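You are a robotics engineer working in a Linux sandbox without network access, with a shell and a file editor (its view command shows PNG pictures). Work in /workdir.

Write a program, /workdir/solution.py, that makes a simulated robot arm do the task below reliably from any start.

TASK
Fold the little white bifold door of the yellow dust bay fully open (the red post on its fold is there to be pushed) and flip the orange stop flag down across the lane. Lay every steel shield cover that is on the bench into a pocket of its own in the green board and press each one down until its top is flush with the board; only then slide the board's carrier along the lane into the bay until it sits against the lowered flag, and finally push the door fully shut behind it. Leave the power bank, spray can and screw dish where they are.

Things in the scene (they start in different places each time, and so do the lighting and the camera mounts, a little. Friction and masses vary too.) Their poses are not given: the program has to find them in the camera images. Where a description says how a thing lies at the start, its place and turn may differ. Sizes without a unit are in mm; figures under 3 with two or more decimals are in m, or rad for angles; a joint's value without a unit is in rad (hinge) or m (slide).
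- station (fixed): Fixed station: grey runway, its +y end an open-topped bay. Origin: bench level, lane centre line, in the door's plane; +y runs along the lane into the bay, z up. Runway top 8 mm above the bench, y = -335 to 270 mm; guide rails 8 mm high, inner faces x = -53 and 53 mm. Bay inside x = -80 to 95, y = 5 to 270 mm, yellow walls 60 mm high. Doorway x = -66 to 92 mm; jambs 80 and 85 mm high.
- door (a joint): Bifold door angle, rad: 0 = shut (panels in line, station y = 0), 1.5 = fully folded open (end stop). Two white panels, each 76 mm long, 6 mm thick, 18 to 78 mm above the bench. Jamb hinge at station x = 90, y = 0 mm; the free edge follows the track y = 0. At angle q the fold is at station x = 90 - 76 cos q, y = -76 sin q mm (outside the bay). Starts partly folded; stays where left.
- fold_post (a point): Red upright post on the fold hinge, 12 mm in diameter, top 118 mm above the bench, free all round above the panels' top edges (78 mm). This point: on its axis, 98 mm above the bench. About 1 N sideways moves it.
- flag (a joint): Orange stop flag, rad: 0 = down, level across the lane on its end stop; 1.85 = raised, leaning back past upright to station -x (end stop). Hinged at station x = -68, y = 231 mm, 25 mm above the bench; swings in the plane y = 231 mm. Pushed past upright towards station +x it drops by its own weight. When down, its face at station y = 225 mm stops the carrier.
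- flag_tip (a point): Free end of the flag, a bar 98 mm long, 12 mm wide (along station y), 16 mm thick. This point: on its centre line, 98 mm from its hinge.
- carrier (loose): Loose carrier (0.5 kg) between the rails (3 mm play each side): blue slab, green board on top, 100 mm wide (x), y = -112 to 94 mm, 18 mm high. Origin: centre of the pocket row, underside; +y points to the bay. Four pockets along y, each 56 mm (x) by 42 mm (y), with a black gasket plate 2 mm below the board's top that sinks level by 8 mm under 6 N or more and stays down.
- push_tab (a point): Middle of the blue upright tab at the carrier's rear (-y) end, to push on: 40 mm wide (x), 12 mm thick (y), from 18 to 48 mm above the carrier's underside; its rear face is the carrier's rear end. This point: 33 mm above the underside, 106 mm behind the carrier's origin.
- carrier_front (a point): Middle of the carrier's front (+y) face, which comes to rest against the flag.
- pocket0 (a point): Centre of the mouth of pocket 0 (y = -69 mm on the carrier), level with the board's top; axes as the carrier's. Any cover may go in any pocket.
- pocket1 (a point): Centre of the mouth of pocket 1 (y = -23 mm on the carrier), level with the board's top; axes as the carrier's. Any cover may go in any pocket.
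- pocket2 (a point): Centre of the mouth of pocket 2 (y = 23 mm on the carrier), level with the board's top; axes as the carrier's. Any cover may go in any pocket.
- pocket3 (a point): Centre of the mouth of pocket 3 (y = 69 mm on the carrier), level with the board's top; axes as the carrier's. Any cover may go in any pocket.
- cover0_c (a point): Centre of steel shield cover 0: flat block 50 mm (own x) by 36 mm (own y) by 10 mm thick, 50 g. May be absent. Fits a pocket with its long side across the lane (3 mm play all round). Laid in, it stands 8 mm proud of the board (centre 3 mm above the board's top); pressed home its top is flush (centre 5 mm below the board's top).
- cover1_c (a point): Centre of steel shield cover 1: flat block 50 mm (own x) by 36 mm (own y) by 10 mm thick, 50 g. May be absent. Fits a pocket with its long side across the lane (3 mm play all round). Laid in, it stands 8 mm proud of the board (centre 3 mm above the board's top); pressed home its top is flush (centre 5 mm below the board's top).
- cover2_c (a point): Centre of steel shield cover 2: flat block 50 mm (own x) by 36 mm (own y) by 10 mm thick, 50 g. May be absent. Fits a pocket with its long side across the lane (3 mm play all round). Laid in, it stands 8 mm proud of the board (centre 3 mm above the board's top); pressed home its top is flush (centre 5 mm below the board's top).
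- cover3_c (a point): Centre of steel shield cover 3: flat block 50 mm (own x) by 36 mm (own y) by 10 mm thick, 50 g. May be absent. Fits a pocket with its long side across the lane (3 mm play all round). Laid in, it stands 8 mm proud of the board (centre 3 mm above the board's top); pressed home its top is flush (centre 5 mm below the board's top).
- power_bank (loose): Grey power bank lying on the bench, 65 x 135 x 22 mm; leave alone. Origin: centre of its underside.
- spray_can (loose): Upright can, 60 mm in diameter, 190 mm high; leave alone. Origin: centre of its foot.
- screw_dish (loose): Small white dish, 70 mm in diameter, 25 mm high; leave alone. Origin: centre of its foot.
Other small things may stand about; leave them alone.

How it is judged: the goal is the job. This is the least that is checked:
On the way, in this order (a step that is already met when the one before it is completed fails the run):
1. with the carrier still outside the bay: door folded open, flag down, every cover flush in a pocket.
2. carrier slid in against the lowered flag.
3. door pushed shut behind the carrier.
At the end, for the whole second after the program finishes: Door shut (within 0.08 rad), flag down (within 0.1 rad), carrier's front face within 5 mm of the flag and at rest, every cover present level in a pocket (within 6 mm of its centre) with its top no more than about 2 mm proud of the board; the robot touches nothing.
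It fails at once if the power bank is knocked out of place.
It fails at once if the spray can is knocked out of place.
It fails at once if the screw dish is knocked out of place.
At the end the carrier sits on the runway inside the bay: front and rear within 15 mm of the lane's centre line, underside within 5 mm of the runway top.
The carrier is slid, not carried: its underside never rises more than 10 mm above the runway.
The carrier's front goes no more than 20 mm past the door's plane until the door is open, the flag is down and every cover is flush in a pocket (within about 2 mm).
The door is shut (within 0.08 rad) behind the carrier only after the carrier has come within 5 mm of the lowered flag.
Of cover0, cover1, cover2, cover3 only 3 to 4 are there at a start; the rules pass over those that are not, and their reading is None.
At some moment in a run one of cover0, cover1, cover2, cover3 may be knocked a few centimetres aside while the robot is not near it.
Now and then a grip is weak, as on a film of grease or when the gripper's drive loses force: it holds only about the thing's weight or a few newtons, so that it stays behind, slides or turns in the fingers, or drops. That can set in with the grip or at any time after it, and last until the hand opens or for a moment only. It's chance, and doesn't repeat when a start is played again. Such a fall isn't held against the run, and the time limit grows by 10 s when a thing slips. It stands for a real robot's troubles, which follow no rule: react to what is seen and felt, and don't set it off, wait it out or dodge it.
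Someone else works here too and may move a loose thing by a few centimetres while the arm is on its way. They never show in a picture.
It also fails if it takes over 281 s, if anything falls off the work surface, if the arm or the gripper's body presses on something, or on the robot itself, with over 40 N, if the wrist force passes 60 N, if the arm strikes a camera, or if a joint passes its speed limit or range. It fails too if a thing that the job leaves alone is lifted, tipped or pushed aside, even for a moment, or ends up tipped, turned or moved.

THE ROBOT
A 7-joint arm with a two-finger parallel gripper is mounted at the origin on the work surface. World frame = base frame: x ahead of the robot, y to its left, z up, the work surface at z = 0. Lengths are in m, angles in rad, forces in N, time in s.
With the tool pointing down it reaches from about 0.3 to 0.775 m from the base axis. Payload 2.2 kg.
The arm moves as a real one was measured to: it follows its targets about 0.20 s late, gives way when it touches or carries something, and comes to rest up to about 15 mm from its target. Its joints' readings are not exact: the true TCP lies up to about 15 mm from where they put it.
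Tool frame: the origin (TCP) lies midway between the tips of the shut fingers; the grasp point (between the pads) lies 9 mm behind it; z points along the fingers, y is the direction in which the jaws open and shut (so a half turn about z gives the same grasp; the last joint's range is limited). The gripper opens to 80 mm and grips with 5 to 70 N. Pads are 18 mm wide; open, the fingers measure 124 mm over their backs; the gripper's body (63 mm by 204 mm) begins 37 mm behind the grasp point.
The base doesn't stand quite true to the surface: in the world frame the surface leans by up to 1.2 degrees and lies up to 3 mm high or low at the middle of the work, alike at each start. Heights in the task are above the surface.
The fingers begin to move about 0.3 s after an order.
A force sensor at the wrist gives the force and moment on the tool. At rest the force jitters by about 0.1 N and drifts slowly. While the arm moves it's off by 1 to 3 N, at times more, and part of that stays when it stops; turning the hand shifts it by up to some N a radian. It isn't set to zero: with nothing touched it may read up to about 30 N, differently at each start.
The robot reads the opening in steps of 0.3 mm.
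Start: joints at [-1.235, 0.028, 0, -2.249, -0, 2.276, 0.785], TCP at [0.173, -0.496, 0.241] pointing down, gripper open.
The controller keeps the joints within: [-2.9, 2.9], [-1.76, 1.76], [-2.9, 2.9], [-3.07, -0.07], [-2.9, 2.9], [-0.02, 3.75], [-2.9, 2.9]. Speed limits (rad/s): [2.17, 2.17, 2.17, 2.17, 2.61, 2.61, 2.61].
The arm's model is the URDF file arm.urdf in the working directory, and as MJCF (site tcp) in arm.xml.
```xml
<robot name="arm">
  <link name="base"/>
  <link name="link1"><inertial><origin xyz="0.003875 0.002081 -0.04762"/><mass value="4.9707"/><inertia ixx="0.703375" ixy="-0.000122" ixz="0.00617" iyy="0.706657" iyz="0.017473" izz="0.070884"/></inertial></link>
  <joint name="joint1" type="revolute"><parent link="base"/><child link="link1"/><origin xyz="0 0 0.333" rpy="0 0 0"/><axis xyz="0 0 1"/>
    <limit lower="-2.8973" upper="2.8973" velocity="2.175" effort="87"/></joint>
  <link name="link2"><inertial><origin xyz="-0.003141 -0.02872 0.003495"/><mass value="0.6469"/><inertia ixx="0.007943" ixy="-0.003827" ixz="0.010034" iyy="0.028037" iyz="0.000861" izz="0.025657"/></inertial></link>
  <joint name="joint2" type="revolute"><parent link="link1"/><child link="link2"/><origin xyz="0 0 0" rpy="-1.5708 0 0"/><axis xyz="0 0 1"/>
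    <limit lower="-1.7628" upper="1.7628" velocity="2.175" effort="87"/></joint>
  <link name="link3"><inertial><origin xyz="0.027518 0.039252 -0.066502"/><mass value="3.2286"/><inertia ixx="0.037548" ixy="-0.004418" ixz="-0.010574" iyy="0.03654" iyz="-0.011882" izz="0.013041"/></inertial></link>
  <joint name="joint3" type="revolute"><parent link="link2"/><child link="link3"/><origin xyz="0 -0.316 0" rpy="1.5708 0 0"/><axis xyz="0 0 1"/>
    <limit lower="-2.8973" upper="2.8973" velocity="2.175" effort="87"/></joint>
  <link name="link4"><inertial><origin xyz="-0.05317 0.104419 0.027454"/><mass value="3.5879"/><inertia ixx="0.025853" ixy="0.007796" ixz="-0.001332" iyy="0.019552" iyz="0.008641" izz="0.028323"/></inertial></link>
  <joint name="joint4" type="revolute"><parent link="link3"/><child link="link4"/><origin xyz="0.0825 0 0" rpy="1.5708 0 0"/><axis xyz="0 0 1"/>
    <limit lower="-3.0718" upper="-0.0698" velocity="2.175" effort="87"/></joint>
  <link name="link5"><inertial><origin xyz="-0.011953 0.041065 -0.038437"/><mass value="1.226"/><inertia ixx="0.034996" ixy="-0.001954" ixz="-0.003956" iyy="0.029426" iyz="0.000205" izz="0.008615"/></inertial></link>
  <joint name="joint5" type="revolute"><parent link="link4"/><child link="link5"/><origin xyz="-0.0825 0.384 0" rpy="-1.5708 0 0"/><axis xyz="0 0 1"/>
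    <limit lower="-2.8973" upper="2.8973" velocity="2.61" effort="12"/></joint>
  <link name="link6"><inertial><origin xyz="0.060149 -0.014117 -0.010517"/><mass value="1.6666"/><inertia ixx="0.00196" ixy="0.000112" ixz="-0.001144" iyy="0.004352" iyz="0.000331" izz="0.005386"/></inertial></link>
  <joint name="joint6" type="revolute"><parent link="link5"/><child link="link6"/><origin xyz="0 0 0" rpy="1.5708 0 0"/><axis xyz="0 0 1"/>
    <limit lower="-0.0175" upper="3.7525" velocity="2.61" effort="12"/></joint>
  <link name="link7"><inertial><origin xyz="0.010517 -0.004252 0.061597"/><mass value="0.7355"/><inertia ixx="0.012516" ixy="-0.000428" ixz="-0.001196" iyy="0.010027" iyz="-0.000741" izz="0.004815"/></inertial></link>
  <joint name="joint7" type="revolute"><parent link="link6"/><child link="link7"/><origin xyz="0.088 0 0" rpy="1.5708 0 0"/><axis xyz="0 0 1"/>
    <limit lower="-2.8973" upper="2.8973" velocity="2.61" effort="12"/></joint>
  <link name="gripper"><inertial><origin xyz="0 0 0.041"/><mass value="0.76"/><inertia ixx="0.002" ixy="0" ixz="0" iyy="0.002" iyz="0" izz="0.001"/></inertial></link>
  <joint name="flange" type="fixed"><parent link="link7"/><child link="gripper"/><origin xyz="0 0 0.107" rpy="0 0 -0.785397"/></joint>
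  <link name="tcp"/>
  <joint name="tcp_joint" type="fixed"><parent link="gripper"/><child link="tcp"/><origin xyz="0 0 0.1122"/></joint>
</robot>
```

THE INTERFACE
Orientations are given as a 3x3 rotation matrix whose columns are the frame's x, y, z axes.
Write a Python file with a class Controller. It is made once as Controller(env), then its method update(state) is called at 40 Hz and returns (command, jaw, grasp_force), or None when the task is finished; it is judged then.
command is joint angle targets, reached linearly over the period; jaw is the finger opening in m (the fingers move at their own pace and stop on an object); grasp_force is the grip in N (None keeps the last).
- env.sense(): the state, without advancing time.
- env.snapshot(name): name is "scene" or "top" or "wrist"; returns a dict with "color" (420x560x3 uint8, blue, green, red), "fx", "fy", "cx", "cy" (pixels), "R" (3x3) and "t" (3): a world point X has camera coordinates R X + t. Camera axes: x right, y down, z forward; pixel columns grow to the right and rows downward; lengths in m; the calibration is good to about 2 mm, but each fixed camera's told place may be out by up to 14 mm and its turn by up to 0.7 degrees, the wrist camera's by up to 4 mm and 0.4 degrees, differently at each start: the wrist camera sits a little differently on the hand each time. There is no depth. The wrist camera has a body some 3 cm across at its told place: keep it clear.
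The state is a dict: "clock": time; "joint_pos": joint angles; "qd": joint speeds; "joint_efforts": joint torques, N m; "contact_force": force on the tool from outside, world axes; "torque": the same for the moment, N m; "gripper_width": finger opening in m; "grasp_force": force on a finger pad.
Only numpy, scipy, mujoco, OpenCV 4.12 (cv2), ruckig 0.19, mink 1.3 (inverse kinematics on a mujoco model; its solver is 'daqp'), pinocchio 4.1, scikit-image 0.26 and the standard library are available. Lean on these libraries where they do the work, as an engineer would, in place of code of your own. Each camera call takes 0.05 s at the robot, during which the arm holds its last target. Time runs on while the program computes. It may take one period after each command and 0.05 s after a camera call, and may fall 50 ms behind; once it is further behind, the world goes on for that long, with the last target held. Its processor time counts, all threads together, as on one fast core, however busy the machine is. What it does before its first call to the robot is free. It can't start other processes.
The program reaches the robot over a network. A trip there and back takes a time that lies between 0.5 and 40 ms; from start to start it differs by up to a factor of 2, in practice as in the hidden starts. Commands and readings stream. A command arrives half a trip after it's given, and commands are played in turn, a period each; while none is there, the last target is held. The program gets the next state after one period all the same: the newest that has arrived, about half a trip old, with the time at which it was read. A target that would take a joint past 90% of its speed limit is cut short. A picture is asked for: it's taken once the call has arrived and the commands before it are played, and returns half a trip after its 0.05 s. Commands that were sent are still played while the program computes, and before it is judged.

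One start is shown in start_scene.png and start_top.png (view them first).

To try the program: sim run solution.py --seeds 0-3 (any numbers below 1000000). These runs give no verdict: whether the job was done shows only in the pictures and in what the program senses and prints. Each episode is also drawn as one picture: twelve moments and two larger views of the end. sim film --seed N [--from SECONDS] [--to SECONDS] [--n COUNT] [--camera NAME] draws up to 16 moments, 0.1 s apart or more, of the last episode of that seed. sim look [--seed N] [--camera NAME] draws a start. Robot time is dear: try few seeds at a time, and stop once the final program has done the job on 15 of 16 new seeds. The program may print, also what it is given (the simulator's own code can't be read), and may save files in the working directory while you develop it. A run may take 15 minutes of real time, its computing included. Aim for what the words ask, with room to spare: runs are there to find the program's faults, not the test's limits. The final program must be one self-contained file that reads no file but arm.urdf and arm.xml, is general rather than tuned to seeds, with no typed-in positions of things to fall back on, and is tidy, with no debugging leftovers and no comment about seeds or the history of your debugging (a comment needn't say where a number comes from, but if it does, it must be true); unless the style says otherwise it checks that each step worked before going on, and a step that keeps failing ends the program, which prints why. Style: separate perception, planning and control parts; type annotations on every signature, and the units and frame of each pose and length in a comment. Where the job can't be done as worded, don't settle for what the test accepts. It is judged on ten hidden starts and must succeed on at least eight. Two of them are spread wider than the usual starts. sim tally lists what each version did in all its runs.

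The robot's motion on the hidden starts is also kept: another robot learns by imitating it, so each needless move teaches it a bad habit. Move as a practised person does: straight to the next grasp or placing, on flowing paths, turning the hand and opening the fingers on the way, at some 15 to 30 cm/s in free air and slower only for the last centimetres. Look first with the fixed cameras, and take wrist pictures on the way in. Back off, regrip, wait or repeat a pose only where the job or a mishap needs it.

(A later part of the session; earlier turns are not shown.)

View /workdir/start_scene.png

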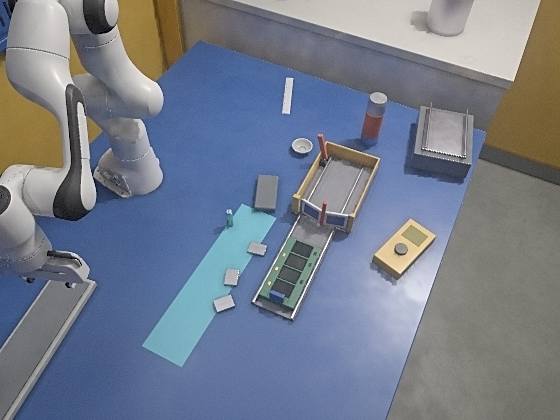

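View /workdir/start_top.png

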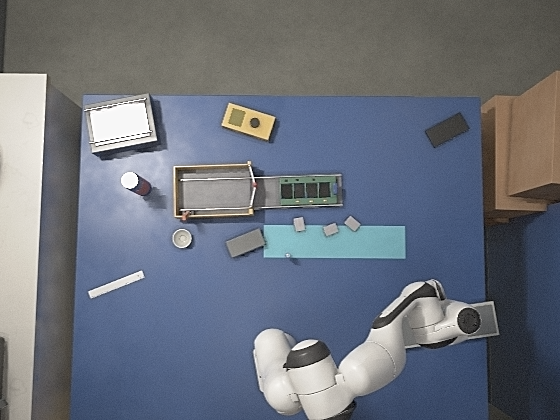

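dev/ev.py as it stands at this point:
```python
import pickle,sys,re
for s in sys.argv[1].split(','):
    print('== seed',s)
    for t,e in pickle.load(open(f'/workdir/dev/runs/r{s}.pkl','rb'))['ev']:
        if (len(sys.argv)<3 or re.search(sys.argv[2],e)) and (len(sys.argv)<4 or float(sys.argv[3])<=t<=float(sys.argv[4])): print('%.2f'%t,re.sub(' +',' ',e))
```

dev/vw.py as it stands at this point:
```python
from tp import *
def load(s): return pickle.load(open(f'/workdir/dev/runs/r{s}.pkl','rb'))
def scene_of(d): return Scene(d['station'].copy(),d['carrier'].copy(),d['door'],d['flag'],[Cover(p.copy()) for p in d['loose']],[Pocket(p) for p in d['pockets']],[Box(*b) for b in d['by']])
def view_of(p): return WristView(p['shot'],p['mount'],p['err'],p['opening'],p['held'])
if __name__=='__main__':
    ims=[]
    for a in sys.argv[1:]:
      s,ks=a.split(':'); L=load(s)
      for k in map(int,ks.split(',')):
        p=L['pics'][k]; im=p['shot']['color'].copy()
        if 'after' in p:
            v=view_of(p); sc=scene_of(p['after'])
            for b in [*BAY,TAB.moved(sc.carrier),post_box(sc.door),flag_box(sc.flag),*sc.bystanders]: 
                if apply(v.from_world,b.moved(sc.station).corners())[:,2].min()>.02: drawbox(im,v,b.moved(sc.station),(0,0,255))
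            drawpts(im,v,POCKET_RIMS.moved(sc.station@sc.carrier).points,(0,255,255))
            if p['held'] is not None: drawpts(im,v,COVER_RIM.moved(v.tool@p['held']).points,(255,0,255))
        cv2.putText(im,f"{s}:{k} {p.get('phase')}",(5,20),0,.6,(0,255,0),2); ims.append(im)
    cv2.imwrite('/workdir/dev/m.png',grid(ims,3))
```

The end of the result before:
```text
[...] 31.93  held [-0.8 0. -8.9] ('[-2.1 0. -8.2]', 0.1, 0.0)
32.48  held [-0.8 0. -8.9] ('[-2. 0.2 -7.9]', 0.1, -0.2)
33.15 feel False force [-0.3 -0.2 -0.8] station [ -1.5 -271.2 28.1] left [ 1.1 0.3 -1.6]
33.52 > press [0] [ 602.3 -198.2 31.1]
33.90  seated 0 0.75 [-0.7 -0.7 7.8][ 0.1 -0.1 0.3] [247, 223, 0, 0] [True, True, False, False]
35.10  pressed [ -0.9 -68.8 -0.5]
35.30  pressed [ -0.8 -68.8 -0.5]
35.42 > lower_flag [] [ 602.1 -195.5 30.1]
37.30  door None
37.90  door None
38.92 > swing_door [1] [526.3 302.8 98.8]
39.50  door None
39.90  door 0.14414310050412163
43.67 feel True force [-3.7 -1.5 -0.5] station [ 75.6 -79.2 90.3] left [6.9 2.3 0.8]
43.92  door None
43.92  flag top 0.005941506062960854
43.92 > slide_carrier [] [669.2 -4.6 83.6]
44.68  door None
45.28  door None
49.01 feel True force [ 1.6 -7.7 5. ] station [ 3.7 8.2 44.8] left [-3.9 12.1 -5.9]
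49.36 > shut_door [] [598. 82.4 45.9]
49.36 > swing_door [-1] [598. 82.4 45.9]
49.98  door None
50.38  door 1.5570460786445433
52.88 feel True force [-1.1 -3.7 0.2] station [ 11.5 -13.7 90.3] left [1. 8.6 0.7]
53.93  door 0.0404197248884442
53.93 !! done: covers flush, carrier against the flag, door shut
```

View /workdir/pics/film_25_1.png

```bash
cd /workdir; python dev/ev.py 1 'look|covers' 0 16;  python dev/ev.py 1,3 'look' 34 60; python dev/vw.py 1:5,6,7,11,12,13,24,25,28,29,30,32
```

View /workdir/dev/m.png

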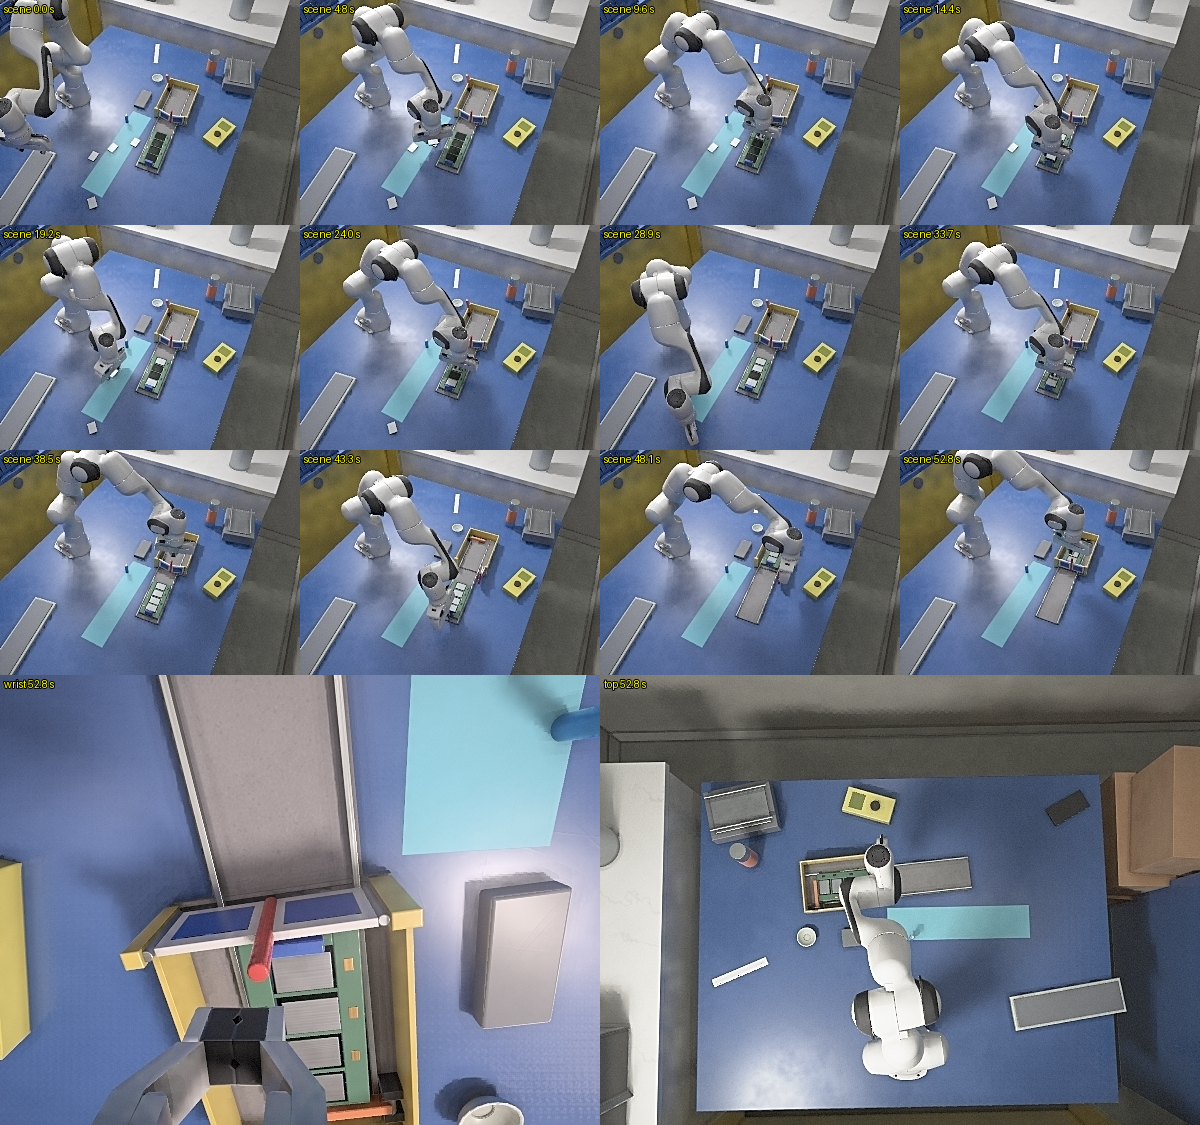

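```text
== seed 1
1.17 look 3 0 0 carrier [565.5 -97.1 8. ][0. 0. 5.] rel [ -0.5 -198.7] tool [-370.4 -486.1 172. ] ms 7
1.17  covers ['*[ 303. -310.3 11. ]10.0'] 4
1.67 look 4 0 0 carrier [ 566.5 -129.5 9. ][0. 0. 5.] rel [ -0.5 -198.7] tool [-307.1 -387.2 92.2] ms 8
1.67  covers ['*[ 307.6 -307.3 10.2]10.0'] 4
4.80 look 5 57 0 carrier [ 577.3 -121.5 13.4][-0.4 -0.1 5.4] rel [ -0.5 -198.9] tool [-118.9 -225.9 40.3] ms 21
6.55 look 6 141 0 carrier [ 581. -120.1 12.6][-0.3 -0.1 5.6] rel [ -0.3 -198.8] tool [ -4.4 -129.4 55.4] ms 24
6.88 look 7 139 0 carrier [ 580.9 -120.1 12.1][-0.2 -0.2 5.6] rel [ -0.3 -198.7] tool [ 1.2 -129.5 48.3] ms 24
8.30 look 8 135 0 carrier [ 580.9 -119.9 12. ][-0.1 -0.3 5.7] rel [ -0.3 -198.7] tool [ 1.7 -128.6 42.3] ms 15
10.23 look 9 193 0 carrier [ 580.9 -119.7 11.8][ 0.1 -0.4 5.4] rel [ -0.3 -198.7] tool [ -29.7 -149.3 42. ] ms 16
10.23  covers ['*[ 466.2 -134.7 12.1]9.2'] 3
10.73 look 10 156 0 carrier [ 580.2 -119.1 11.4][ 0.1 -0.5 5.4] rel [ -0.4 -198.6] tool [ -87.8 -185. 50.9] ms 17
10.73  covers ['*[ 465. -134.2 12. ]9.7', '[ 378.9 -216.5 11.3]9.9'] 3
13.53 look 11 141 0 carrier [ 579.1 -120.6 11.1][ 0.1 -0.5 5.4] rel [ -0.4 -198.8] tool [ -61.4 -231.8 43.8] ms 16
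14.08 look 12 72 0 carrier [ 578.2 -122.9 10.7][ 0.1 -0.5 5.4] rel [ -0.4 -199.1] tool [ -2.9 -266.2 47.3] ms 24
15.51 look 13 0 0 carrier [ 578.2 -122.9 10.7][ 0.1 -0.5 5.4] rel [ -0.4 -199.1] tool [ 1.5 -266.5 40.8] ms 15
== seed 1
35.39 look 25 0 116 carrier [ 584. -113.7 17.3][ 0.2 -1.2 5.6] rel [ -0.4 -199. ] tool [-85.1 54.6 144. ] ms 20
35.99 look 26 0 83 carrier [ 585.2 -105.8 15.3][ 0.3 -1.4 5.4] rel [ -0.4 -199. ] tool [-127.2 203.9 150.4] ms 16
37.62 look 29 0 92 carrier [ 589.4 -118.9 20.2][ 0.5 -1.4 5.8] rel [ -0.4 -199. ] tool [-37.3 170.6 91.1] ms 14
38.00 look 30 0 83 carrier [ 587.1 -115.3 16. ][ 0.7 -1.4 5.7] rel [ -0.4 -199. ] tool [-6.7 61.6 97.5] ms 25
41.48 look 31 203 13 carrier [ 583. -121. 11.9][ 0.5 -1.3 5.6] rel [ 1.1 -199.5] tool [ 70.7 -70.9 95.9] ms 26
42.17 look 33 186 4 carrier [ 581.6 -121.4 11.7][ 0.3 -1.1 5.4] rel [ 0.6 -201.2] tool [ 42.7 -170. 96.4] ms 30
42.77 look 34 119 0 carrier [ 577.7 -122.4 9.4][ 0.3 -1.1 5.4] rel [ 0.4 -201.3] tool [ 7.6 -320.1 91.8] ms 21
46.88 look 35 56 0 carrier [548.9 210.3 14.6][ 0.3 -1. 5.1] rel [ 0.5 134.8] tool [ 0.7 9.6 39. ] ms 21
47.50 look 36 146 38 carrier [550.5 213. 15.7][ 0.2 -1. 4.4] rel [ -0.5 131. ] tool [ 11.5 -11.2 106.4] ms 22
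47.90 look 37 132 29 carrier [550.5 208.8 14.3][ 0.1 -1. 4.4] rel [ 0. 127.8] tool [ 88.2 -62.9 144.2] ms 29
51.48 look 38 127 82 carrier [552.5 210.5 15.6][ 0.2 -0.9 4.2] rel [ -1.1 129.6] tool [ 9.4 -18.5 174.7] ms 19
== seed 3
37.30 look 28 0 0 carrier [ 601. -126.5 11.1][-0. -1. 1.3] rel [ -0.6 -199.8] tool [-85.1 62.6 149.1] ms 23
37.90 look 29 0 0 carrier [ 601. -126.5 11.1][-0. -1. 1.3] rel [ -0.6 -199.8] tool [-125.2 212.2 147.1] ms 18
39.50 look 32 0 60 carrier [ 605. -126.8 2.9][ 0. -0.9 1.7] rel [ -0.6 -199.8] tool [-40.7 166.9 106. ] ms 23
39.90 look 33 0 72 carrier [ 598.3 -127. 0.1][ 0.1 -0.9 1.8] rel [ -0.6 -199.8] tool [-1.2 65.7 96.8] ms 19
43.92 look 34 163 17 carrier [ 602.4 -125. 10.7][-0.2 -1. 1.7] rel [ -0.6 -199.7] tool [ 70.9 -81.4 80.1] ms 26
44.68 look 36 213 6 carrier [ 602.5 -124.5 11.5][-0.1 -0.9 1.4] rel [ -0.6 -199.8] tool [ 44.5 -164.7 93.9] ms 18
45.28 look 37 145 0 carrier [ 598.9 -125. 9. ][-0. -0.9 1.3] rel [ -0.7 -199.8] tool [ 9.5 -315.3 92.4] ms 24
49.36 look 38 0 0 carrier [591. 209.7 8.7][-0. -0.9 1.3] rel [ -0.7 134.9] tool [ 3.8 7.5 45. ] ms 17
49.98 look 39 138 30 carrier [595.7 211. 14.2][-0.1 -0.8 0.6] rel [ -0.5 132.4] tool [ 14. -10.7 108.5] ms 21
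50.38 look 40 98 36 carrier [595.1 207.7 12.8][-0.1 -0.8 0.7] rel [ -0.3 129.5] tool [ 82.5 -60.8 127.6] ms 21
53.93 look 41 121 99 carrier [598.1 208.6 14.1][ 0. -0.8 0.5] rel [ -0.4 130.8] tool [ 9.4 -18.7 175.3] ms 24
```

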